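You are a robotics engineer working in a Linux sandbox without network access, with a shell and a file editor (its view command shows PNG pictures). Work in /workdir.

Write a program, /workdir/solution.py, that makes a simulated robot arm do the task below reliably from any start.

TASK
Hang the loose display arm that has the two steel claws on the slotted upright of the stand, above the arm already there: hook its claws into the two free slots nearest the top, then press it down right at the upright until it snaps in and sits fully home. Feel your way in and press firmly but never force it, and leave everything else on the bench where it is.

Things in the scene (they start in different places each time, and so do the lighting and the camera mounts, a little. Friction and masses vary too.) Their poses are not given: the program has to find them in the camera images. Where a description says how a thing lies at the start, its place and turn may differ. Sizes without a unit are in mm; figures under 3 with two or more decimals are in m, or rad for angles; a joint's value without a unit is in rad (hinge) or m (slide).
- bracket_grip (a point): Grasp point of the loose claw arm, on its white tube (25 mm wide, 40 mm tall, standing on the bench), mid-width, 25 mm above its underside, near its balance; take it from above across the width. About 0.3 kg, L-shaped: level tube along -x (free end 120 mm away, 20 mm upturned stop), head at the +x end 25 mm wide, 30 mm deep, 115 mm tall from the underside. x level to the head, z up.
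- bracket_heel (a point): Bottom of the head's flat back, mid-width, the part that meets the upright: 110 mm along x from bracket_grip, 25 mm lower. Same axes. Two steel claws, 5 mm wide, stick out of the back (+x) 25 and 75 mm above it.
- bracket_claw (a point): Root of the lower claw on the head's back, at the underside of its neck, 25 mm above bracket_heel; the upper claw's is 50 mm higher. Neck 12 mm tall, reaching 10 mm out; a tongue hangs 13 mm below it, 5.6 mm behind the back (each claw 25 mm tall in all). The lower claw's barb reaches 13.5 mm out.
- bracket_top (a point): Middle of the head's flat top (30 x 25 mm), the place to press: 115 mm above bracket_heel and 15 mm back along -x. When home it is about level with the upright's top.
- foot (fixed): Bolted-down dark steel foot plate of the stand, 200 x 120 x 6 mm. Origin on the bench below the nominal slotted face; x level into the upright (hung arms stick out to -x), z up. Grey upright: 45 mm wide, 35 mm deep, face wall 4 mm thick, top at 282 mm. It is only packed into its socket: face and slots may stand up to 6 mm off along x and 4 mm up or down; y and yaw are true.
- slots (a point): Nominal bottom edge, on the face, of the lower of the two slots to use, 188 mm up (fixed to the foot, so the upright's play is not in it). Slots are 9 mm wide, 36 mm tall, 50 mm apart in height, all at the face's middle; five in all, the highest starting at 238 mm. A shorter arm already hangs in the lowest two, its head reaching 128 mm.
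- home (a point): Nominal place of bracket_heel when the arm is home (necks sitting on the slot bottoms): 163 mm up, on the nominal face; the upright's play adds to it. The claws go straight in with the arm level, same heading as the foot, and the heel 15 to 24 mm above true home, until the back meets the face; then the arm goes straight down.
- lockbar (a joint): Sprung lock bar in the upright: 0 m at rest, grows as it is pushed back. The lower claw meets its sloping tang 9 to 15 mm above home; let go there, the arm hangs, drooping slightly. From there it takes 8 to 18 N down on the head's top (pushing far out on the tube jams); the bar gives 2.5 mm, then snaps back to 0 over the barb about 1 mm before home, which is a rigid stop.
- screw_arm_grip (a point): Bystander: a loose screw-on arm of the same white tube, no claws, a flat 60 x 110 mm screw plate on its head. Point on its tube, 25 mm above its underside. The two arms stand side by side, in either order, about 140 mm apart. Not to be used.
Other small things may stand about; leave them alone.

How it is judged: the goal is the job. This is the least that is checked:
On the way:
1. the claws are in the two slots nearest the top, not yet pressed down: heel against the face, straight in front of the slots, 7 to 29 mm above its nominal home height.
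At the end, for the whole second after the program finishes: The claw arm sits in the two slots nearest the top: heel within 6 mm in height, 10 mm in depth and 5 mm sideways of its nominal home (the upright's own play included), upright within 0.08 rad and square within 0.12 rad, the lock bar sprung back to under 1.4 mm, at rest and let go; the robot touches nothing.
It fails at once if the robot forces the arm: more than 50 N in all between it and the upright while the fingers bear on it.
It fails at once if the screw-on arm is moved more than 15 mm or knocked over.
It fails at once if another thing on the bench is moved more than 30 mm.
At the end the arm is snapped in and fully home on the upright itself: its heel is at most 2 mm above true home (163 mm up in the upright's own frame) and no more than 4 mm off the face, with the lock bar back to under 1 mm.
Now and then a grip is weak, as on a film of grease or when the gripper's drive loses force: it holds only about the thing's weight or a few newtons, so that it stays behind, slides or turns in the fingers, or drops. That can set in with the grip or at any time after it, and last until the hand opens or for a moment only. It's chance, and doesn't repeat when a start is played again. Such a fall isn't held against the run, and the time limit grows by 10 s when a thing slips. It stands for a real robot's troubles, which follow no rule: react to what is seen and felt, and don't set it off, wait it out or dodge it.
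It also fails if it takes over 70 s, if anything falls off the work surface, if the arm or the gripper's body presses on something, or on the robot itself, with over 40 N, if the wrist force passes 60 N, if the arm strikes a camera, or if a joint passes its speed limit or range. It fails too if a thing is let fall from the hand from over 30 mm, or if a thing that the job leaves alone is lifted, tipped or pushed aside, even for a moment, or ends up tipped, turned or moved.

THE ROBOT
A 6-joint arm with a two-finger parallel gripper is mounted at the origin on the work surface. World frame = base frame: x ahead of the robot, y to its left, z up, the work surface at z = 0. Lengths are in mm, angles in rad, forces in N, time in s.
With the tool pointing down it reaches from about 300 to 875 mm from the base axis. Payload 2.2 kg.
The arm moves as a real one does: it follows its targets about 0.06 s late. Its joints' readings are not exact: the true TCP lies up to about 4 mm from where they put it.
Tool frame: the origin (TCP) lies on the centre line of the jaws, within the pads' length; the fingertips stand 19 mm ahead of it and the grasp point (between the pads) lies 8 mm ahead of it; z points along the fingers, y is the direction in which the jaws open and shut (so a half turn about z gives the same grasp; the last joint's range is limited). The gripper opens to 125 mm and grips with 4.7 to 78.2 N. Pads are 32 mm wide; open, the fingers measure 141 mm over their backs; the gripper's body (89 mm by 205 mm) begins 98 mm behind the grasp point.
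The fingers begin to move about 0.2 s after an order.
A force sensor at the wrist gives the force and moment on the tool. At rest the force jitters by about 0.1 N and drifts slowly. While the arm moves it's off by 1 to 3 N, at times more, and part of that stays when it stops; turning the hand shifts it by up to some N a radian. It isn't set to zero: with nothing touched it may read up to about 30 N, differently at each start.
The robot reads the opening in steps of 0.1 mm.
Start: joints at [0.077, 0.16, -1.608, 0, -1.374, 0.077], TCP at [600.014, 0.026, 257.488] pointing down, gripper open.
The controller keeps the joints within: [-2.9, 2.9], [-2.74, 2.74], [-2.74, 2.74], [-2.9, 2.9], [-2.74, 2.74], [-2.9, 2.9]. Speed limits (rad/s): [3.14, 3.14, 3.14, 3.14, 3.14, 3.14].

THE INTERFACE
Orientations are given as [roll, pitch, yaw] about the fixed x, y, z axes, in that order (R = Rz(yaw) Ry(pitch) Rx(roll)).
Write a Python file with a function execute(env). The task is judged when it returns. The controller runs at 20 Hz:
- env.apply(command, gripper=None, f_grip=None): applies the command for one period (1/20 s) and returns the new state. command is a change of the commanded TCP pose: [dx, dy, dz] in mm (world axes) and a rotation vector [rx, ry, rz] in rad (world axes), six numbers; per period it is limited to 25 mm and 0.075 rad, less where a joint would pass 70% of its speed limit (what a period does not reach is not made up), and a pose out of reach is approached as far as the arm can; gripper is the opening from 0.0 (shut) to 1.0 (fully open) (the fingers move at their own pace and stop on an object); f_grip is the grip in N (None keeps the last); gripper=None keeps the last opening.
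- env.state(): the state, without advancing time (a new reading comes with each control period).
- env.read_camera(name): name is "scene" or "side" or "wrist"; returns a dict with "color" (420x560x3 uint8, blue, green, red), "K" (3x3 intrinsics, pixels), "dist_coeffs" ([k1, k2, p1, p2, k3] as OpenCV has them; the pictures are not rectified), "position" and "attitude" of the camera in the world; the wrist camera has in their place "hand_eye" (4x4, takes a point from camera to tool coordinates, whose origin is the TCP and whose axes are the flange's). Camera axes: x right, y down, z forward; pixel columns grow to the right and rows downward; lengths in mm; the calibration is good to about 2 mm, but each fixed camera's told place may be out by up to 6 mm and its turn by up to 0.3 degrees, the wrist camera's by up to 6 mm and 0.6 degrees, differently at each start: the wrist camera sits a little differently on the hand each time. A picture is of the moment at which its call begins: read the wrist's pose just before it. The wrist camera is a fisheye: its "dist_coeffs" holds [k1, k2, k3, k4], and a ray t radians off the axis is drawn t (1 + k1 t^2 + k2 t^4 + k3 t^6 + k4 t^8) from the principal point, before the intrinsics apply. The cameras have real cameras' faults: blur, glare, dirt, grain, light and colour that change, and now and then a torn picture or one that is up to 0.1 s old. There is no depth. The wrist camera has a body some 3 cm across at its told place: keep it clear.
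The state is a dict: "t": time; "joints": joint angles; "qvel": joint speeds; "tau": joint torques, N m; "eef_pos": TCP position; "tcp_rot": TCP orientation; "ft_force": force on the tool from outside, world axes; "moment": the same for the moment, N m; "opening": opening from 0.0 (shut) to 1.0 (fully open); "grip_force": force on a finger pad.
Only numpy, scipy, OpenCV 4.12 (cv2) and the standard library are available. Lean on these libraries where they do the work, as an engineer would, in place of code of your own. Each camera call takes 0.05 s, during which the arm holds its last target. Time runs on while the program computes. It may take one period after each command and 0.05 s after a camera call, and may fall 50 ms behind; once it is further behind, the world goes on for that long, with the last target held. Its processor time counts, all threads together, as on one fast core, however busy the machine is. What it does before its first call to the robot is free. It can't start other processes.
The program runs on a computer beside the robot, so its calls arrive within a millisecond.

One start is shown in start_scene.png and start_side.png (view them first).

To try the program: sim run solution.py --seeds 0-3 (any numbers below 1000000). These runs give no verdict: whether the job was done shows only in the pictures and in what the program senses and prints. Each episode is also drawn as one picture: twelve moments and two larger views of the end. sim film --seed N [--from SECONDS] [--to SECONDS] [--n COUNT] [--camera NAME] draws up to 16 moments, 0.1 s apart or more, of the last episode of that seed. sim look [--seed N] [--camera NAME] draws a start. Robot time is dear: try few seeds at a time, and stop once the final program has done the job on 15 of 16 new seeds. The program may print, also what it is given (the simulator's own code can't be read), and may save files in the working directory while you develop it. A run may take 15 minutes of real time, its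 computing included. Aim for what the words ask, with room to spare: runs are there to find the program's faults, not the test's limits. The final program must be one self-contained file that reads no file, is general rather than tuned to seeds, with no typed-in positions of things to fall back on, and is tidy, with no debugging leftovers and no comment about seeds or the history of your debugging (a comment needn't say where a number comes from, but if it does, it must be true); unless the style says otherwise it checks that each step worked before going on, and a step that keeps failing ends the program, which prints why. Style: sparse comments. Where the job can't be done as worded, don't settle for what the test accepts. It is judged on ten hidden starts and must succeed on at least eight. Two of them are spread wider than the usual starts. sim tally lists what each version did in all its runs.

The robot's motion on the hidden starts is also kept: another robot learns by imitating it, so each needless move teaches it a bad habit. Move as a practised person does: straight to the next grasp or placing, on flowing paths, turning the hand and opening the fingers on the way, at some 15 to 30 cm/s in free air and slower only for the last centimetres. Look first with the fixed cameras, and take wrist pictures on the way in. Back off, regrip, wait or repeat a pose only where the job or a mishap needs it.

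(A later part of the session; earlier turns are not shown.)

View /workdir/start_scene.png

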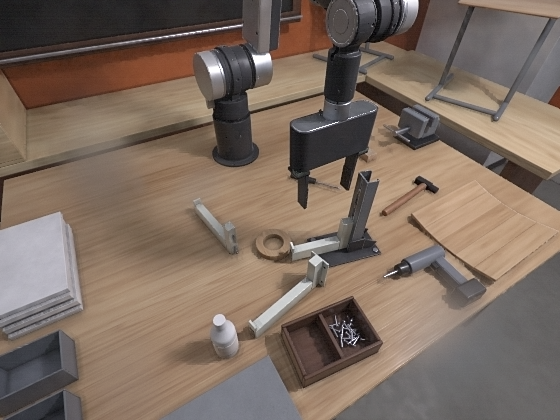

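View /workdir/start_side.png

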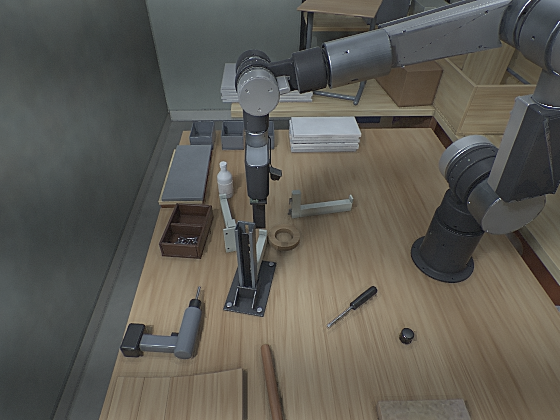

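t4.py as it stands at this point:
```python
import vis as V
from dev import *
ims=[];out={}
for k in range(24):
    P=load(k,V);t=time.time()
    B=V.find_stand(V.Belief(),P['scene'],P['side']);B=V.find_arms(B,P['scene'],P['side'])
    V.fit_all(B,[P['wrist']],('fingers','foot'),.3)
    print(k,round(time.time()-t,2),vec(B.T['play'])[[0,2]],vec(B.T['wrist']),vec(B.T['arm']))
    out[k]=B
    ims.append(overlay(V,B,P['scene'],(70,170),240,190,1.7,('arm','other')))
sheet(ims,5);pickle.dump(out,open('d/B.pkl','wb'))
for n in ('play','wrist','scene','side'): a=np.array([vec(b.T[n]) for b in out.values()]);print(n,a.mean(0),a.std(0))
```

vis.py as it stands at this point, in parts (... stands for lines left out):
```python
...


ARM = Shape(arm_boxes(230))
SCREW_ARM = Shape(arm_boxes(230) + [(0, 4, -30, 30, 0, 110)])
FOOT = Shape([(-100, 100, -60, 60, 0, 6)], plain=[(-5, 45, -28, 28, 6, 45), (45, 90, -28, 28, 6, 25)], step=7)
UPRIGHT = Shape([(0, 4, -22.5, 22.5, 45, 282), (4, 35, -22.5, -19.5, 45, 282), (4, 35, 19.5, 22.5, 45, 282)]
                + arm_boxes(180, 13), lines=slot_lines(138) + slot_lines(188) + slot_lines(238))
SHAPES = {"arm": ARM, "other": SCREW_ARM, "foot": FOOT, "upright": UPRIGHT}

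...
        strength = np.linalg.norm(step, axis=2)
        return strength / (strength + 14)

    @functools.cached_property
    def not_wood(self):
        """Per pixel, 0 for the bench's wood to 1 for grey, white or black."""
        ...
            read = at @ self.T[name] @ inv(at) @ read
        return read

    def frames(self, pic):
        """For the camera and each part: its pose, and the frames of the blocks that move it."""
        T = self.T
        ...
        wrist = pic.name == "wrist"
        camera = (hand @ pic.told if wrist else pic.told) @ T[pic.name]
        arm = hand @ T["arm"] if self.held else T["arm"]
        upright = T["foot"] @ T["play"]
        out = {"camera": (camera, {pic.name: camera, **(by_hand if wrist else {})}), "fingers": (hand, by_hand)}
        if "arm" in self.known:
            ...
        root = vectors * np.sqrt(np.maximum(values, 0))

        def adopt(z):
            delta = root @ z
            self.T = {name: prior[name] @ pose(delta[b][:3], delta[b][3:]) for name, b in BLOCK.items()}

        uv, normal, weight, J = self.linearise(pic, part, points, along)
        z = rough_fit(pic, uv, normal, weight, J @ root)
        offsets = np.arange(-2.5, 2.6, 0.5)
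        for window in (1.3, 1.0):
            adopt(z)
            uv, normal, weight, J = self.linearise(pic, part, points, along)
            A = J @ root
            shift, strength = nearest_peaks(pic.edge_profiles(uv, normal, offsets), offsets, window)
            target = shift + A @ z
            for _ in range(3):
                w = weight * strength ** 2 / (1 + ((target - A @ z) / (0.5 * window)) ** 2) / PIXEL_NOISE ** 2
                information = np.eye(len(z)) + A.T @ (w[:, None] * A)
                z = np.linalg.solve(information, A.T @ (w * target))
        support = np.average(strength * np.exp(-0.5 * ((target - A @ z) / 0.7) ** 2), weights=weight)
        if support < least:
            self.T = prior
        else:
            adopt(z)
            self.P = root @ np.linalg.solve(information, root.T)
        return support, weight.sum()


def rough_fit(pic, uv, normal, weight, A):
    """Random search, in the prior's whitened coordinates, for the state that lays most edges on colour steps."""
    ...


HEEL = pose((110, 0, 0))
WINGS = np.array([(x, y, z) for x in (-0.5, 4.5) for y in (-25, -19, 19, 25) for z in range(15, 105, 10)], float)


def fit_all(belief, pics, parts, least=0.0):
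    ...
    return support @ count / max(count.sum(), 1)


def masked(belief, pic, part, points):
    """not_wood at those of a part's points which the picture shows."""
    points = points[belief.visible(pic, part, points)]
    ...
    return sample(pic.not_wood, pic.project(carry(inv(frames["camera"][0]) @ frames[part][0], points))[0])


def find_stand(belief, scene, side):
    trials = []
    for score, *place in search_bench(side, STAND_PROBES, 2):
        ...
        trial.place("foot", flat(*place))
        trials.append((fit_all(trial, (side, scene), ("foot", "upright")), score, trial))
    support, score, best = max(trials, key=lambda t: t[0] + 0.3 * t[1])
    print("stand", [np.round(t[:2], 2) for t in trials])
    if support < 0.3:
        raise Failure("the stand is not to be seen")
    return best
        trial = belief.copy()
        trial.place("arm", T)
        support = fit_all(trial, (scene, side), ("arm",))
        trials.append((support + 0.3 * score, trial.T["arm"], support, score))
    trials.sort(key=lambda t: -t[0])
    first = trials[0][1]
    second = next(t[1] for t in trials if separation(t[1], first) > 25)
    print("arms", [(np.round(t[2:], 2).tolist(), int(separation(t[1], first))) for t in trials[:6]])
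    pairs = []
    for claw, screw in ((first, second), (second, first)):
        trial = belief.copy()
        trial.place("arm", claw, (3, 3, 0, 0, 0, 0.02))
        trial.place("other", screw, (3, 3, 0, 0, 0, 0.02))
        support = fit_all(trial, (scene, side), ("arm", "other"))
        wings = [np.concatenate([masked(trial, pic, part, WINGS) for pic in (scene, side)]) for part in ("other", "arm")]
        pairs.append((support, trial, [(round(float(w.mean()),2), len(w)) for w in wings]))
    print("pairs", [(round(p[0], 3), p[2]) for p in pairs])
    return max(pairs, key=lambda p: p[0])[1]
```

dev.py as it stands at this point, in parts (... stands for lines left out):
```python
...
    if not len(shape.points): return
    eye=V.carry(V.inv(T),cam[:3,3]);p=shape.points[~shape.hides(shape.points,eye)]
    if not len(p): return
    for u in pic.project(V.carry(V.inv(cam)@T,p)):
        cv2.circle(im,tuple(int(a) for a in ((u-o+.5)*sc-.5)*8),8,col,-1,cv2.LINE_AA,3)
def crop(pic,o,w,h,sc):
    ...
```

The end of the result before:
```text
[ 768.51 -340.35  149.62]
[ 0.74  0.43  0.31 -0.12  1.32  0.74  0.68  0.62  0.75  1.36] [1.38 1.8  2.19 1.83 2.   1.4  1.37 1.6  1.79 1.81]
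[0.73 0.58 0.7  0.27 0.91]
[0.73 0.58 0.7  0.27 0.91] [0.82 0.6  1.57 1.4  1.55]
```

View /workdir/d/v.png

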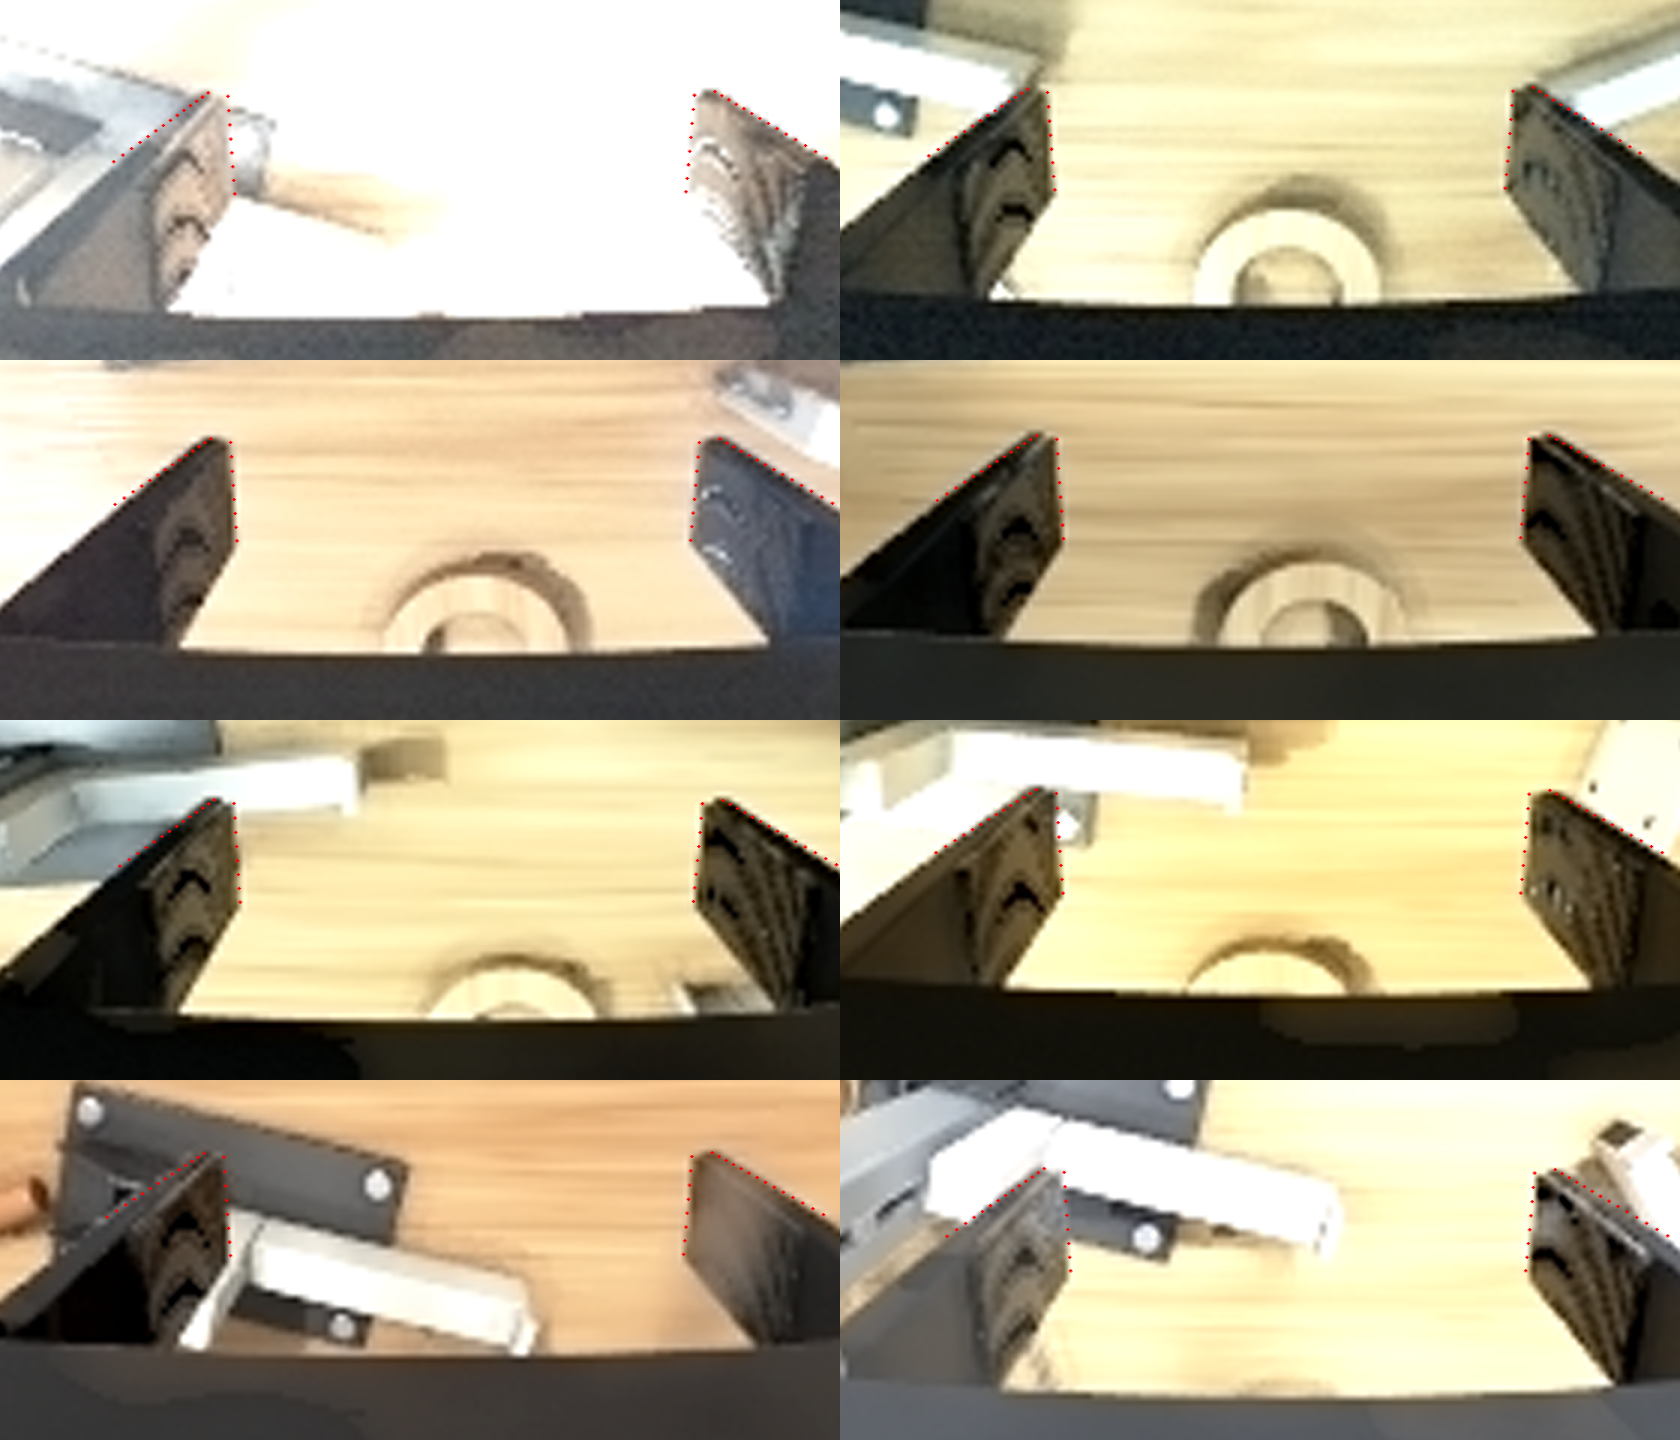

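```bash
cd /workdir; python3 - <<'E'
s=open('vis.py').read()
s=s.replace("arm_boxes(180","arm_boxes(183").replace("(0, 4, -30, 30, 0, 110)","(0, 3, -30, 30, 0, 110)")
# bloom as a nuisance of each fit
old=s[s.index("        offsets = np.arange(-2.5"):s.index("        return support, weight.sum()")]
s=s.replace(old,'''        offsets = np.arange(-2.5, 2.6, 0.5)
        for window in (1.3, 1.0):
            adopt(z)
            uv, normal, weight, J = self.linearise(pic, part, points, along)
            shift, strength = nearest_peaks(pic.edge_profiles(uv, normal, offsets), offsets, window)
            # Bright things bloom: edges show a little to their dark side, by an amount fitted as a last unknown.
            bloom = 0.3 * pic.darkening(uv + shift[:, None] * normal, normal)
            A = np.column_stack([J @ root, bloom])
            target = shift - bloom + A[:, :-1] @ z[:-1]
            for _ in range(3):
                w = weight * strength ** 2 / (1 + ((target - A @ z) / (0.5 * window)) ** 2) / PIXEL_NOISE ** 2
                information = np.eye(len(z)) + A.T @ (w[:, None] * A)
                z = np.linalg.solve(information, A.T @ (w * target))
        support = np.average(strength * np.exp(-0.5 * ((target - A @ z) / 0.7) ** 2), weights=weight)
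        if support < least:
            self.T = prior
        else:
            adopt(z)
            self.P = root @ np.linalg.inv(information)[:-1, :-1] @ root.T
''')
s=s.replace("z = rough_fit(pic, uv, normal, weight, J @ root)","z = np.append(rough_fit(pic, uv, normal, weight, J @ root), 0)").replace("delta = root @ z\n","delta = root @ z[:-1]\n")
s=s.replace("    @functools.cached_property",'''    def darkening(self, uv, normal):
        return np.tanh((sample(self.opponent, uv - normal) - sample(self.opponent, uv + normal))[:, 0] / 60)

    @functools.cached_property''')
s=s.replace('''    def frames(self, pic):''','''    def read_hand(self, true):
        """What the joints read when the hand truly stands at a pose."""
        read = pose(true[:3, 3] - self.T["hand"][:3, 3])
        read[:3, :3] = self.T["hand"][:3, :3].T @ true[:3, :3]
        return read

    def upright(self):
        return self.T["foot"] @ self.T["play"]

    def change_frame(self, read, sign):
        """Pass the hand's uncertainty into the arm's pose (1, on letting go) or take it out (-1, on gripping)."""
        hand = self.true_hand(read)
        arm = hand @ self.T["arm"] if self.held else self.T["arm"]
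        A, R = np.eye(len(self.P)), arm[:3, :3].T
        A[BLOCK["arm"], BLOCK["hand"]] = sign * np.block([[R, -R @ skew(arm[:3, 3] - hand[:3, 3])], [0 * R, R]])
        self.P = A @ self.P @ A.T
        self.held = sign < 0
        self.T["arm"] = inv(hand) @ arm if self.held else arm

    def grip(self, read):
        """The jaws centre and square the arm; its place along and across the pads stays as seen."""
        self.change_frame(read, -1)
        T = self.T["arm"]
        side = np.array([0, np.sign(T[1, 1]), 0])
        x = T[:3, 0] * (1, 0, 1) / np.hypot(T[0, 0], T[2, 0])
        self.T["arm"] = pose(T[:3, 3] * (1, 0, 1))
        self.T["arm"][:3, :3] = np.column_stack([x, side, np.cross(x, side)])
        squared = BLOCK["arm"].start + np.array([1, 3, 5])
        self.P[squared] = self.P[:, squared] = 0
        self.loosen("arm", (1.0, 0.25, 0.5, 0.003, 0.004, 0.003))

    def frames(self, pic):''').replace('''upright = T["foot"] @ T["play"]''','upright = self.upright()')
a=s.index("def masked(");b=s.index("def find_stand");s=s[:a]+s[b:]
s=s.replace('''WINGS = np.array([(x, y, z) for x in (-0.5, 4.5) for y in (-25, -19, 19, 25) for z in range(15, 105, 10)], float)\n''','')
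s=s.replace('''    print("stand", [np.round(t[:2], 2) for t in trials])\n''','')
a=s.index("    trials.sort(key");s=s[:a]+'''    trials.sort(key=lambda t: -t[0])
    good = [T for _, T, support in trials if support > 0.33]
    apart = [T for T in good if separation(T, good[0]) > 25]
    if not apart:
        raise Failure("the two loose arms are not both to be seen")
    pairs = []
    for claw, screw in ((good[0], apart[0]), (apart[0], good[0])):
        trial = belief.copy()
        trial.place("arm", claw, (3, 3, 0, 0, 0, 0.02))
        trial.place("other", screw, (3, 3, 0, 0, 0, 0.02))
        pairs.append((fit_all(trial, (scene, side), ("arm", "other")), trial))
    return max(pairs, key=lambda p: p[0])[1]
'''
s=s.replace('trial.T["arm"], support, score))','trial.T["arm"], support))')
open('vis.py','w').write(s)
E
cat > task.py <<'E'


# ---------------------------------------------------------------- motion

PERIOD = 0.05
STROKE = 125.0
DOWN = pose(rotvec=(np.pi, 0, 0))
START = np.array([600.014, 0.026, 257.488, 0, 0, 0])


def to_pose(v):
    """Hand coordinates are x, y, z, unwrapped yaw, and two tilts about the turned axes."""
    return pose(v[:3], (0, 0, v[3])) @ pose(rotvec=(v[4], v[5], 0)) @ DOWN


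def to_coordinates(T, near_yaw):
    turn = Rotation.from_matrix((T @ DOWN)[:3, :3])
    z, w = turn.as_quat()[2:]
    yaw = near_yaw + wrap(2 * np.arctan2(z, w) - near_yaw)
    return np.r_[T[:3, 3], yaw, (Rotation.from_rotvec((0, 0, -yaw)) * turn).as_rotvec()[:2]]


def progress(t, duration, ramp):
    """Share done of a move at even speed between two cosine ramps."""
    def ramped(t):
        u = np.clip(t, 0, ramp)
        return (u - ramp / np.pi * np.sin(np.pi * u / ramp)) / 2 + max(t - ramp, 0)
    return (ramped(t) - ramped(t - duration + ramp)) / (duration - ramp)


class Robot:
    """Plays moves that may overlap in time, so that corners are rounded and corrections blend in."""

    def __init__(self, env):
        self.env, self.state = env, env.state()
        self.command, self.goal = START.copy(), START.copy()
        self.clock, self.moves = 0.0, []
        self.twist = np.zeros(6)
        self.gripper = {}

    @property
    def hand(self):
        return pose_rpy(self.state["eef_pos"], self.state["tcp_rot"])

    @property
    def gap(self):
        return self.state["opening"] * STROKE

    @property
    def force(self):
        return np.array(self.state["ft_force"])

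    @property
    def end(self):
        return max([self.clock] + [start + duration for _, start, duration, _ in self.moves])

    def jaws(self, gap, force):
        self.gripper = {"gripper": gap / STROKE, "f_grip": force}

    def plan(self, goal, speed=280.0, ramp=0.45, overlap=None):
        """Add a move to `goal`: at once, or `overlap` seconds before the planned moves end."""
        change = goal - self.goal
        cruise = max(np.linalg.norm(change[:3]) / speed, np.linalg.norm(change[3:]) / 1.3, ramp)
        start = self.clock if overlap is None else max(self.clock, self.end - overlap)
        self.moves.append((change, start, cruise + ramp, ramp))
        self.goal = np.array(goal)

    def correct(self, goal):
        self.plan(goal, speed=80.0, ramp=0.17)

    def halt(self):
        self.moves, self.goal = [], self.command.copy()

    def step(self, velocity=(0, 0, 0)):
        self.clock += PERIOD
        self.goal[:3] += PERIOD * np.asarray(velocity)
        self.moves = [m for m in self.moves if m[1] + m[2] > self.clock]
        target = self.goal - sum(m[0] * (1 - progress(self.clock - m[1], *m[2:])) for m in self.moves)
        change = target - self.command
        change /= max(1, np.linalg.norm(change[:3]) / 24, np.linalg.norm(change[3:]) / 0.072)
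        turn = Rotation.from_matrix((to_pose(self.command + change) @ inv(to_pose(self.command)))[:3, :3])
        self.command = self.command + change
        self.twist = np.r_[change[:3], turn.as_rotvec()] / PERIOD
        self.state = self.env.apply(PERIOD * self.twist, **self.gripper)

    def run(self, before_end=0.0, watch=None):
        self.wait(self.end - before_end - self.clock, watch)

    def wait(self, seconds, watch=None):
        for _ in range(int(np.ceil(seconds / PERIOD - 1e-6))):
            self.step()
            if watch:
                watch()

    def picture(self, name):
        self.state = self.env.state()
        hand, gap = self.hand, self.gap
        return Picture(name, self.env.read_camera(name), hand, gap, self.twist)


# ---------------------------------------------------------------- the job

GRASP = pose((-110, 0, 37)) @ DOWN
HALF_TURN = pose(rotvec=(0, 0, np.pi))
HOME, ENTRY, HEAD = 163.0, 19.5, 115.0
TRAVEL_HEIGHT = 200.0
OPEN_GAP, GRIP_FORCE = 52.0, 70.0
LEAST_SUPPORT = 0.25


class Slip(Exception):
    pass


def last_joint(v):
    return np.arctan2(v[1], v[0]) + np.arcsin(46 / np.hypot(v[0], v[1])) - v[3]


class Job:
    def __init__(self, env):
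        self.robot = Robot(env)
        self.belief = Belief()
        self.grasp = GRASP

    def aim(self, true_pose, yaw=None):
        """Hand coordinates for a true pose, at the yaw nearest the given or planned one."""
        return to_coordinates(self.belief.read_hand(true_pose), self.robot.goal[3] if yaw is None else yaw)

    def reachable(self, true_pose):
        v = self.aim(true_pose)
        v[3] += last_joint(v) - wrap(last_joint(v))
        return v

    def look(self, camera, *parts):
        return fit_all(self.belief, [self.robot.picture(camera)], parts, LEAST_SUPPORT)

    def hand_at(self, gap, height):
        """The hand's pose that puts the held arm's heel `gap` before the face and `height` above home."""
        return self.belief.upright() @ pose((-gap, 0, HOME + height)) @ inv(self.belief.T["arm"])

    def heel(self):
        """The held arm's heel from home, in the upright's axes."""
        b = self.belief
        return (inv(b.upright()) @ b.true_hand(self.robot.hand) @ b.T["arm"])[:3, 3] - (0, 0, HOME)

    def survey(self):
        scene, side, wrist = (self.robot.picture(name) for name in ("scene", "side", "wrist"))
        self.belief = find_arms(find_stand(Belief(), scene, side), scene, side)
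        fit_all(self.belief, [wrist], ("fingers", "foot"), LEAST_SUPPORT)

    def choose_grasp(self):
        """With the wrist camera over the head, unless the other way round saves much turning or is the only one."""
        options = []
        for grasp, penalty in ((GRASP, 0.0), (GRASP @ HALF_TURN, 1.5)):
            pick = self.reachable(self.belief.T["arm"] @ grasp)
            hang = self.reachable(self.belief.upright() @ grasp)
            if max(abs(last_joint(pick)), abs(last_joint(hang))) < 2.8:
                options.append((abs(pick[3] - self.robot.goal[3]) + abs(hang[3] - pick[3]) + penalty, grasp))
        if not options:
            raise Failure("the wrist cannot turn to both the arm and the stand")
        self.grasp = min(options, key=lambda o: o[0])[1]

    def pick(self):
        robot = self.robot
        self.choose_grasp()
        goal = self.reachable(self.belief.T["arm"] @ self.grasp)
        robot.jaws(OPEN_GAP, GRIP_FORCE)
        robot.plan(np.r_[goal[:2], TRAVEL_HEIGHT, goal[3:]])
        robot.plan(goal, speed=200, overlap=0.45)
        for before_end, parts in ((0.95, ("fingers", "arm", "other")), (0.4, ("arm", "other"))):
            robot.run(before_end)
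            self.look("wrist", *parts)
            robot.correct(self.aim(self.belief.T["arm"] @ self.grasp))
        robot.run(0.1)
        robot.jaws(0, GRIP_FORCE)
        for _ in range(30):
            robot.step()
            if robot.state["grip_force"] > 0.8 * GRIP_FORCE:
                break
        if not 22 < robot.gap < 28:
            raise Slip("the fingers did not close on the tube")
        self.belief.grip(robot.hand)
        self.look("wrist", "arm")

    def watch_grip(self):
        if self.robot.gap < 20:
            raise Slip("the arm left the fingers")

    def carry(self):
        robot = self.robot
        goal = self.reachable(self.hand_at(70, ENTRY))
        robot.plan(np.r_[robot.goal[:2], goal[2], robot.goal[3:]], speed=250)
        robot.plan(goal, overlap=0.4)
        robot.plan(self.aim(self.hand_at(24, ENTRY)), speed=80, ramp=0.35, overlap=0.45)
        for before_end in (0.55, 0.25):
            robot.run(before_end, self.watch_grip)
            self.look("wrist", "arm", "foot", "upright")
            robot.correct(self.aim(self.hand_at(24, ENTRY)))
        robot.run(0, self.watch_grip)
        for camera in ("side", "scene", "wrist"):
            self.look(camera, "foot", "upright", "arm")

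    def hook(self):
        robot = self.robot
        axes = self.belief.upright()[:3, :3]
        zero = robot.force
        robot.correct(self.aim(self.hand_at(24, ENTRY)))
        for _ in range(100):
            f = (robot.force - zero) @ axes
            print("in", self.heel().round(1), f.round(1))
            if f[0] < -4:
                break
            robot.step(axes @ (14 * np.clip(1 + f[0] / 6, -0.5, 1), 0, 0))
        if self.heel()[0] < -5:
            raise Failure("blocked")
        for _ in range(100):
            f = (robot.force - zero) @ axes
            print("dn", self.heel().round(1), f.round(1))
            if f[2] > 7:
                break
            robot.step(axes @ (np.clip(f[0] + 1.5, -6, 2), 0, -12 * np.clip(1 - f[2] / 10, -0.5, 1)))
        robot.jaws(OPEN_GAP, GRIP_FORCE)
        self.belief.change_frame(robot.hand, 1)
        while robot.gap < 32:
            robot.step()

    def press(self):
        robot = self.robot
        axes = self.belief.upright()[:3, :3]
        hang = (inv(self.belief.upright()) @ self.belief.T["arm"])[2, 3] - HOME
        tips = pose((-21, 0, HOME + HEAD + 19))
        tips[:3, :3] = self.grasp[:3, :3]
        above = self.aim(self.belief.upright() @ pose((0, 0, hang + 14)) @ tips)
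        robot.plan(np.r_[robot.goal[:2], above[2], robot.goal[3:]], speed=250, ramp=0.35)
        robot.plan(above, speed=200, ramp=0.35, overlap=0.5)
        robot.wait(0.25)
        robot.jaws(0, 30)
        robot.run()
        robot.wait(0.1)
        zero = robot.force
        for _ in range(100):
            f = (robot.force - zero) @ axes
            at = (inv(self.belief.upright() @ pose(tips[:3, 3])) @ self.belief.true_hand(robot.hand))[:3, 3]
            print("pr", at.round(1), f.round(1))
            if f[2] > 24:
                break
            robot.step((0, 0, -15 * np.clip((30 - f[2]) / 15, -0.5, 1)))
        robot.plan(robot.goal + (0, 0, 50, 0, 0, 0), speed=150, ramp=0.3)
        robot.run()
        for camera in ("side", "scene", "wrist"):
            robot.picture(camera)


def execute(env):
    job = Job(env)
    try:
        job.survey()
        job.pick()
        job.carry()
        job.hook()
        job.press()
    except (Failure, Slip) as reason:
        print("Stopped:", reason)
E
cat > wrapdev.py <<'E'


import pickle as _pk, traceback as _tb
_exec=execute;_fit=fit_all;_L={'steps':[],'looks':[],'pics':[]}
def fit_all(belief,pics,parts,least=0.0):
    r=_fit(belief,pics,parts,least)
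    if least>0:
        for p in pics:_L['looks'].append((p.name,p.idx,parts,r,dict(belief.T),set(belief.known),belief.held,belief.P.copy()))
    return r
_pic=Robot.picture
def _p(self,name):
    p=_pic(self,name);p.idx=len(_L['pics'])-1;_L['pics'][-1]+=[p.hand,p.gap,p.twist];return p
Robot.picture=_p
class _Env:
    def __init__(s,e):s.e=e
    def state(s):return s.e.state()
    def apply(s,c,**k):
        st=s.e.apply(c,**k);_L['steps'].append((np.array(c),k,st));return st
    def read_camera(s,n):
        t=s.e.state()['t'];c=s.e.read_camera(n);_L['pics'].append([n,t,c]);return c
def execute(env):
    try:_exec(_Env(env))
    except Exception:print(_tb.format_exc())
    k='%d_%d'%tuple(np.abs(_L['pics'][0][2]['position'][:2]*100));print('KEY',k)
    _pk.dump(_L,open(f'/workdir/d/r_{k}.pkl','wb'))
E
cat > go.sh <<'E'
#!/bin/bash
cd /workdir; cat vis.py task.py > solution.py; cat solution.py $2 wrapdev.py > trial.py
sim run trial.py --seeds $1 > d/out.txt
python3 - <<'P'
import re,os
for m in re.finditer(r'seed (\d+): (?:(?!\nseed \d+: ).)*?KEY (\d+_\d+)',open('d/out.txt').read(),re.S): os.replace(f'd/r_{m[2]}.pkl',f'd/r{m[1]}.pkl')
P
grep -v KEY d/out.txt
E
chmod +x go.sh; sed -i 's/pic.project(V.carry(V.inv(cam)@T,p))/&[0]/' dev.py; python3 t4.py | tail -8; ./go.sh 2
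```

```text
20 0.29 [ 1.  -2.4] [0.3 0.5 3.3 4.8 0.3 2.4] [ 509.4 -280.9    0.     0.    -0.  2817.1]
21 0.29 [2.7 0.3] [ 0.2  1.9  1.8  0.7 -3.   0.1] [ 659.9 -247.4   -0.     0.     0.   945.8]
22 0.25 [-0.6  2.7] [-0.4 -0.9 -0.8  0.3 -2.1  1.9] [ 515.3 -209.5   -0.     0.    -0.   843.9]
23 0.3 [ 3.7 -2.4] [-0.5 -1.3  3.8  4.9 -1.7 -3.2] [  393.5  -324.3    -0.      0.      0.  -2481.7]
play [2.28 0.   0.82 0.   0.   0.  ] [2.86 0.   1.85 0.   0.   0.  ]
wrist [ 0.65 -0.32  1.37  2.29 -1.68 -0.37] [1.83 1.85 1.71 2.57 1.97 1.82]
scene [-0.03 -1.05 -0.86  1.05 -0.54  0.02] [0.88 1.29 1.12 1.43 0.91 1.34]
side [ 1.71 -0.62  0.42  0.12  1.15  0.85] [1.3  1.21 0.91 1.27 1.45 1.53]
seed 2: ran (16.13 s, 0.33 s of it while the program computed)
  peaks (forces smoothed over 0.04 s; joint_speed as a share of its limit): {'wrist_N': 26.42, 'joint_speed': 0.55}
  printed:
    in [-22.5   1.   20.6] [0. 0. 0.]
    in [-22.5   0.7  20.8] [-0.  -0.3  0.3]
    in [-22.5   0.8  20.8] [ 0.   0.6 -0.1]
    in [-22.    0.5  20.9] [0.7 0.3 0.4]
    in [-21.9   0.2  20.7] [ 0.  -0.2  0.5]
    in [-21.9   0.3  20.2] [0.1 0.1 0.4]
    in [-21.7   0.3  19.6] [-0.3  0.3  0.2]
    in [-21.3   0.1  19.2] [-0.4  0.3  0.1]
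    in [-20.4   0.   19.2] [ 0.2  0.4 -0.3]
    in [-19.5  -0.1  19.3] [0.2 0.2 0. ]
    in [-18.5  -0.2  19.5] [-0.2  0.   0.4]
    in [-17.6  -0.1  19.5] [0.2 0.  0.1]
    in [-16.8  -0.1  19.5] [-0.  -0.1  0.4]
    in [-16.    0.   19.5] [ 0.2 -0.1  0.5]
    in [-15.2   0.1  19.5] [-0.  0. -0.]
    in [-14.5   0.1  19.5] [-0.4 -0.1  0.1]
    in [-13.7   0.1  19.5] [-0.   0.1 -0.2]
    in [-13.    0.1  19.5] [-0.   0.6 -0.1]
    in [-12.3   0.1  19.5] [-0.5  0.1 -0. ]
    in [-11.6   0.1  19.5] [-0.4  0.2  0.1]
    in [-10.9   0.1  19.5] [-0.2  0.3  0.2]
    in [-10.3   0.1  19.5] [0.1 0.2 0.2]
    in [-9.6  0.  19.5] [0.2 0.2 0.5]
    in [-8.9  0.  19.5] [0.3 0.4 0.4]
    in [-8.2  0.  19.5] [0.1 0.2 0.3]
    in [-7.5  0.  19.5] [-0.3 -0.   0.3]
    in [-6.8 -0.  19.5] [0.2 0.2 0.3]
    in [-6.1 -0.  19.5] [0.2 0.2 0.1]
    in [-5.5 -0.  19.5] [-0.   0.2 -0. ]
    in [-4.7 -0.  19.5] [-0.1  0.2  0.2]
    in [-4.  -0.  19.5] [-0.  -0.   0.1]
    in [-3.3 -0.1 19.5] [-0.  -0.3  0. ]
    in [-2.6 -0.1 19.5] [0.4 0.  0.3]
    in [-1.9 -0.1 19.5] [-0.  -0.  -0.4]
    in [-1.2 -0.1 19.5] [-0.2  0.  -0. ]
    in [-0.5 -0.1 19.5] [ 0.2 -0.1  0.1]
    in [-0.5 -0.1 19.4] [-2.5  0.1  0.7]
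    in [-0.5 -0.1 19.3] [-4.6  0.4  2.1]
    dn [-0.5 -0.1 19.3] [-4.6  0.4  2.1]
    dn [-0.5 -0.1 19.2] [-6.   0.5  3. ]
    dn [-0.5 -0.1 19.1] [-5.6  0.4  2.4]
    dn [-0.5 -0.1 19. ] [-5.2 -0.1  2.2]
    dn [-0.5 -0.1 19. ] [-5.3  0.2  2. ]
    dn [-0.5 -0.2 19. ] [-5.6  0.7  2.3]
    dn [-0.5 -0.2 18.7] [-5.6  0.3  2.6]
    dn [-0.5 -0.2 18.3] [-5.8  0.1  2.2]
    dn [-0.5 -0.2 17.9] [-5.5 -0.2  2.1]
    dn [-0.5 -0.2 17.4] [-5.3 -0.1  2.3]
    dn [-0.5 -0.1 17. ] [-5.4 -0.2  2.2]
    dn [-0.5 -0.1 16.6] [-4.7  0.   2. ]
    dn [-0.5 -0.1 16.1] [-4.5  0.4  2.3]
    dn [-0.5 -0.2 15.6] [-3.2  0.1  2.3]
    dn [-0.5 -0.2 14.9] [-3.   0.5  1.5]
    dn [-0.5 -0.3 14.1] [-2.8 -0.2  1.4]
    dn [-0.5 -0.2 13.4] [-2.4 -0.3  1. ]
    dn [-0.5 -0.2 12.7] [-2.1  0.   0.9]
    dn [-0.5 -0.1 12. ] [-1.3 -0.3  0.9]
    dn [-0.5 -0.1 11.3] [-1.3  0.   0.6]
    dn [-0.5 -0.1 10.8] [-1.   0.3  1.1]
    dn [-0.7 -0.1 10.3] [-1.2 -0.   1.5]
    dn [-0.8 -0.1  9.8] [-1.2  0.1  1.5]
    dn [-1.  -0.1  9.2] [-2.   0.   1.7]
    dn [-1.2 -0.1  8.7] [-2.   0.4  2.4]
    dn [-1.3 -0.1  8.1] [-2.   0.4  3. ]
    dn [-1.5 -0.1  7.6] [-2.5  0.   3. ]
    dn [-1.5 -0.1  7.3] [-2.8  0.3  4.2]
    dn [-1.4 -0.2  7.2] [-3.2  0.8  5.2]
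    dn [-1.4 -0.2  7. ] [-3.2  1.   5.8]
    dn [-1.4 -0.3  6.7] [-2.6  0.6  5.9]
    dn [-1.4 -0.4  6.4] [-2.5  0.6  5.9]
    dn [-1.4 -0.4  6.1] [-2.   0.8  6.2]
    dn [-1.4 -0.4  5.8] [-2.3  0.6  6.5]
    dn [-1.4 -0.5  5.6] [-2.2  0.7  6.3]
    dn [-1.3 -0.5  5.3] [-1.9  0.6  6.6]
    dn [-1.4 -0.5  5.1] [-2.  -0.1  6.6]
    dn [-1.4 -0.5  4.8] [-1.8  0.5  6.3]
    dn [-1.3 -0.5  4.6] [-1.3  0.5  7.1]
    pr [-0.7 -0.1 18.1] [0. 0. 0.]
    pr [-0.7  0.  18.1] [ 0.1  0.7 -0.2]
    pr [-0.7 -0.2 18.3] [0.2 0.1 0. ]
    pr [-0.6 -0.2 18.3] [-0.1  0.9  0.4]
    pr [-0.3 -0.5 17.8] [0.3 0.5 0.4]
    pr [-0.3 -0.6 17. ] [-0.3  0.2  0.1]
    pr [-0.4 -0.4 16. ] [-0.1  0.5 -0.5]
    pr [-0.4 -0.3 15.2] [-0.   0.6 -0.3]
    pr [-0.4 -0.4 14.4] [-0.3  0.4  0.1]
    pr [-0.4 -0.4 13.7] [0.  0.8 0.4]
    pr [-0.4 -0.4 12.9] [0.1 0.4 0.2]
    pr [-0.4 -0.4 12.1] [0.6 0.4 0.3]
    pr [-0.4 -0.4 11.1] [0.6 0.6 0.4]
    pr [-0.4 -0.3 10.1] [0.4 0.6 0.2]
    pr [-0.3 -0.2  9.2] [-0.   0.7  0. ]
    pr [-0.2 -0.2  8.4] [-0.1  0.4 -0.2]
    pr [-0.3 -0.2  7.8] [-0.4  0.9  4.1]
    pr [-0.2 -0.3  7.8] [-0.7  1.3  4.5]
    pr [-0.1 -0.5  7.6] [-1.   1.1  2.9]
    pr [ 0.  -0.6  6.2] [-0.5  0.2  2. ]
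    pr [ 0.  -0.3  4.7] [0.1 0.6 2.6]
    pr [ 0.1 -0.2  3.9] [0.3 0.5 2.7]
    pr [ 0.1 -0.2  3.1] [0.1 0.8 2.9]
    pr [ 0.2 -0.2  2.3] [0.2 0.2 0.4]
    pr [0.  0.2 0.9] [ 0.4  0.9 -0.4]
    pr [-0.1  0.4  0. ] [-0.2  1.3  4.8]
    pr [0.  0.1 0. ] [0.1 1.4 4.1]
    pr [ 0.   0.1 -0. ] [-0.8  2.1  6.9]
    pr [ 0.   0.1 -0.1] [-1.1  2.2  9.3]
    pr [ 0.   0.  -0.1] [-1.3  3.3 11.6]
    pr [ 0.  -0.  -0.1] [-1.5  3.6 14.3]
    pr [ 0.  -0.1 -0.2] [-2.   4.1 16.3]
    pr [ 0.1 -0.2 -0.2] [-2.4  4.6 19.1]
    pr [ 0.1 -0.2 -0.3] [-2.6  4.9 20.7]
    pr [ 0.1 -0.3 -0.3] [-3.1  5.1 22.3]
    pr [ 0.1 -0.4 -0.3] [-3.3  5.6 23.7]
    pr [ 0.1 -0.4 -0.4] [-3.7  5.7 24.7]
seed 2 drawn, picture: /workdir/pics/film_30_2.png
1 run
```

View /workdir/pics/film_30_2.png

```bash
cd /workdir; cat > show.py <<'E'
import sys,solution as V
from dev import *
k=sys.argv[1];L=pickle.load(open(f'd/r{k}.pkl','rb'));ims=[]
def pic(i):
    n,t,c,h,g,tw=L['pics'][i];return V.Picture(n,c,h,g,tw)
done=set()
for n,i,parts,r,T,known,held,P in L['looks']:
    B=V.Belief();B.T,B.known,B.held,B.P=T,known,held,P;p=pic(i);done.add(i)
    print(n,round(L['pics'][i][1],2),parts,round(r,2),'v',np.linalg.norm(p.twist[:3]).round(),*[(a,vec(T[a]).tolist()) for a in ('arm','hand')],vec(T['play'])[[0,2]])
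    im=overlay(V,B,p,(205,80),150,170,3) if n=='wrist' else around(V,B,p,'arm',(-50,0,50),150,170,3)
    cv2.putText(im,'%.1f %.2f'%(L['pics'][i][1],r),(5,20),0,.7,(255,0,0),2);ims.append(im)
for i in range(max(done)+1,len(L['pics'])):
    p=pic(i);B.known=B.known-{'arm'};ims.append(overlay(V,B,p,(205,80),150,170,3,()) if p.name=='wrist' else around(V,B,p,'upright',(-50,0,200),150,170,3))
sheet(ims[-16:],4)
E
python3 show.py 2
```

View /workdir/d/v.png

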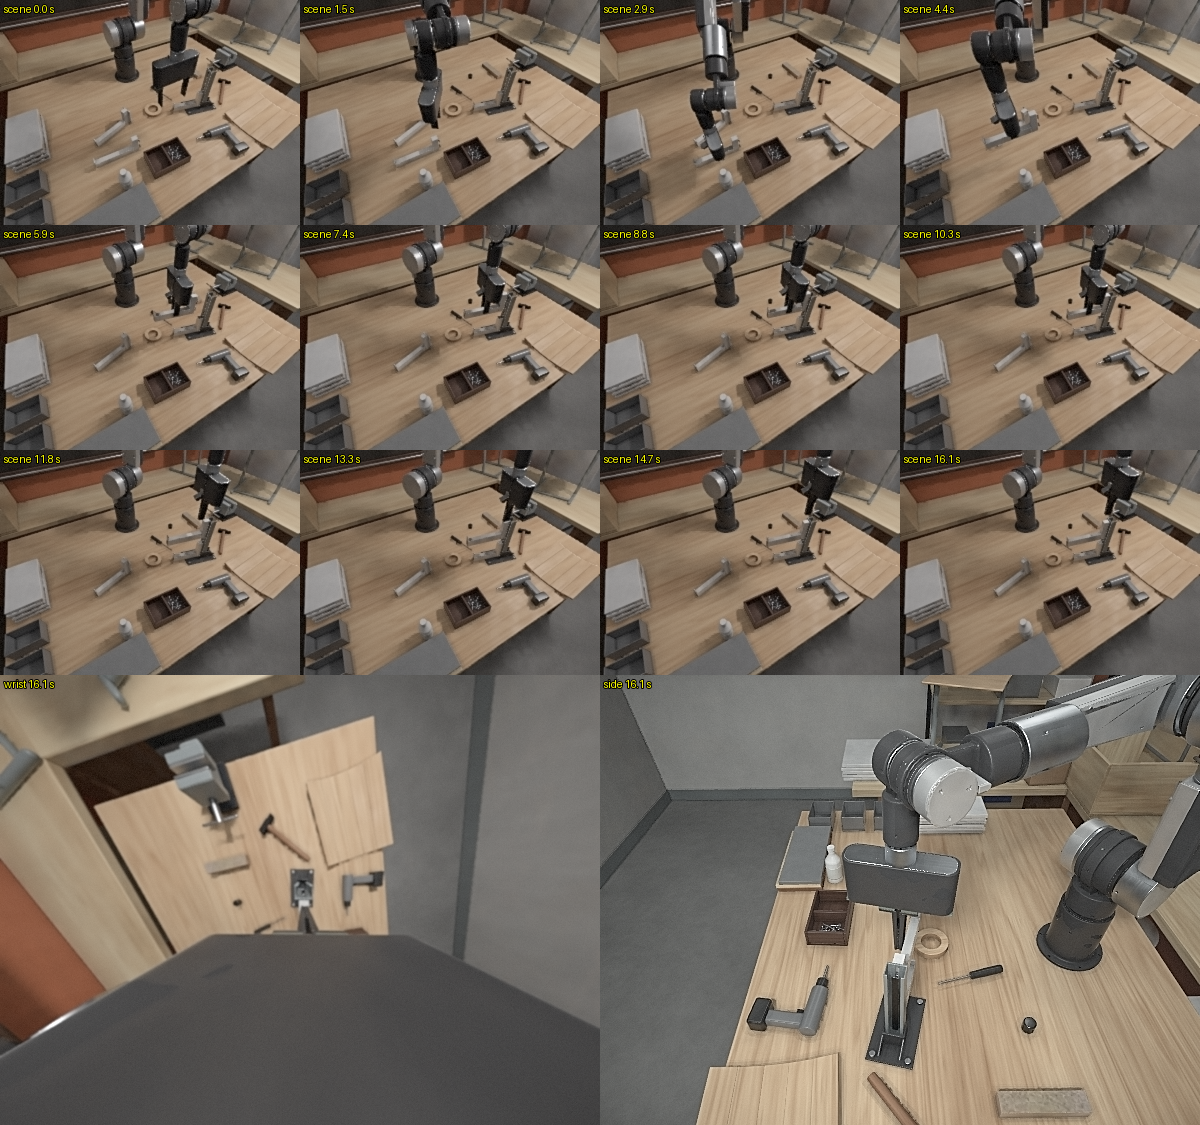

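```text
wrist 0.1 ('fingers', 'foot') 0.68 v 0.0 ('arm', [631.0, -210.1, 0.0, 0.0, 0.0, 1492.1]) ('hand', [1.1, 2.3, 0.4, 1.5, -0.8, -0.3]) [ 1.6 -1.6]
wrist 1.98 ('fingers', 'arm', 'other') 0.55 v 177.0 ('arm', [630.7, -211.0, 0.0, 0.0, -0.0, 1490.9]) ('hand', [1.9, 3.6, 0.5, 1.2, -1.8, 0.6]) [ 1.6 -1.6]
wrist 2.58 ('arm', 'other') 0.5 v 196.0 ('arm', [630.9, -211.3, -0.0, 0.0, 0.0, 1491.5]) ('hand', [1.5, 3.5, 0.6, 1.4, -3.7, 1.3]) [ 1.7 -1.5]
wrist 3.28 ('arm',) 0.52 v 0.0 ('arm', [109.9, 0.0, 38.1, -3141.3, -0.3, -1.4]) ('hand', [1.6, 3.4, 1.9, 2.0, -3.8, 0.9]) [ 1.7 -1.5]
wrist 6.03 ('arm', 'foot', 'upright') 0.58 v 109.0 ('arm', [109.9, 0.0, 38.0, 3141.5, 0.1, 3.0]) ('hand', [2.4, 3.1, 0.4, 2.5, -3.8, 0.5]) [ 1.9 -1.1]
wrist 6.38 ('arm', 'foot', 'upright') 0.59 v 71.0 ('arm', [109.9, 0.0, 38.1, 3141.3, -0.1, 3.6]) ('hand', [2.0, 4.4, 0.0, 2.1, -4.0, 0.2]) [ 1.7 -1.1]
side 6.78 ('foot', 'upright', 'arm') 0.6 v 0.0 ('arm', [109.9, 0.0, 38.0, 3141.4, -0.1, 3.6]) ('hand', [1.7, 3.9, 0.1, 2.2, -4.1, 0.0]) [ 1.9 -1.1]
scene 6.83 ('foot', 'upright', 'arm') 0.55 v 0.0 ('arm', [109.7, -0.0, 37.6, 3141.4, 0.3, 4.6]) ('hand', [1.7, 4.9, 0.8, 2.2, -4.1, -0.2]) [ 2.  -1.2]
wrist 6.88 ('foot', 'upright', 'arm') 0.59 v 0.0 ('arm', [109.7, -0.0, 37.7, 3141.3, 0.1, 4.9]) ('hand', [1.8, 5.5, 0.7, 1.9, -3.9, -0.1]) [ 1.8 -1.3]
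```

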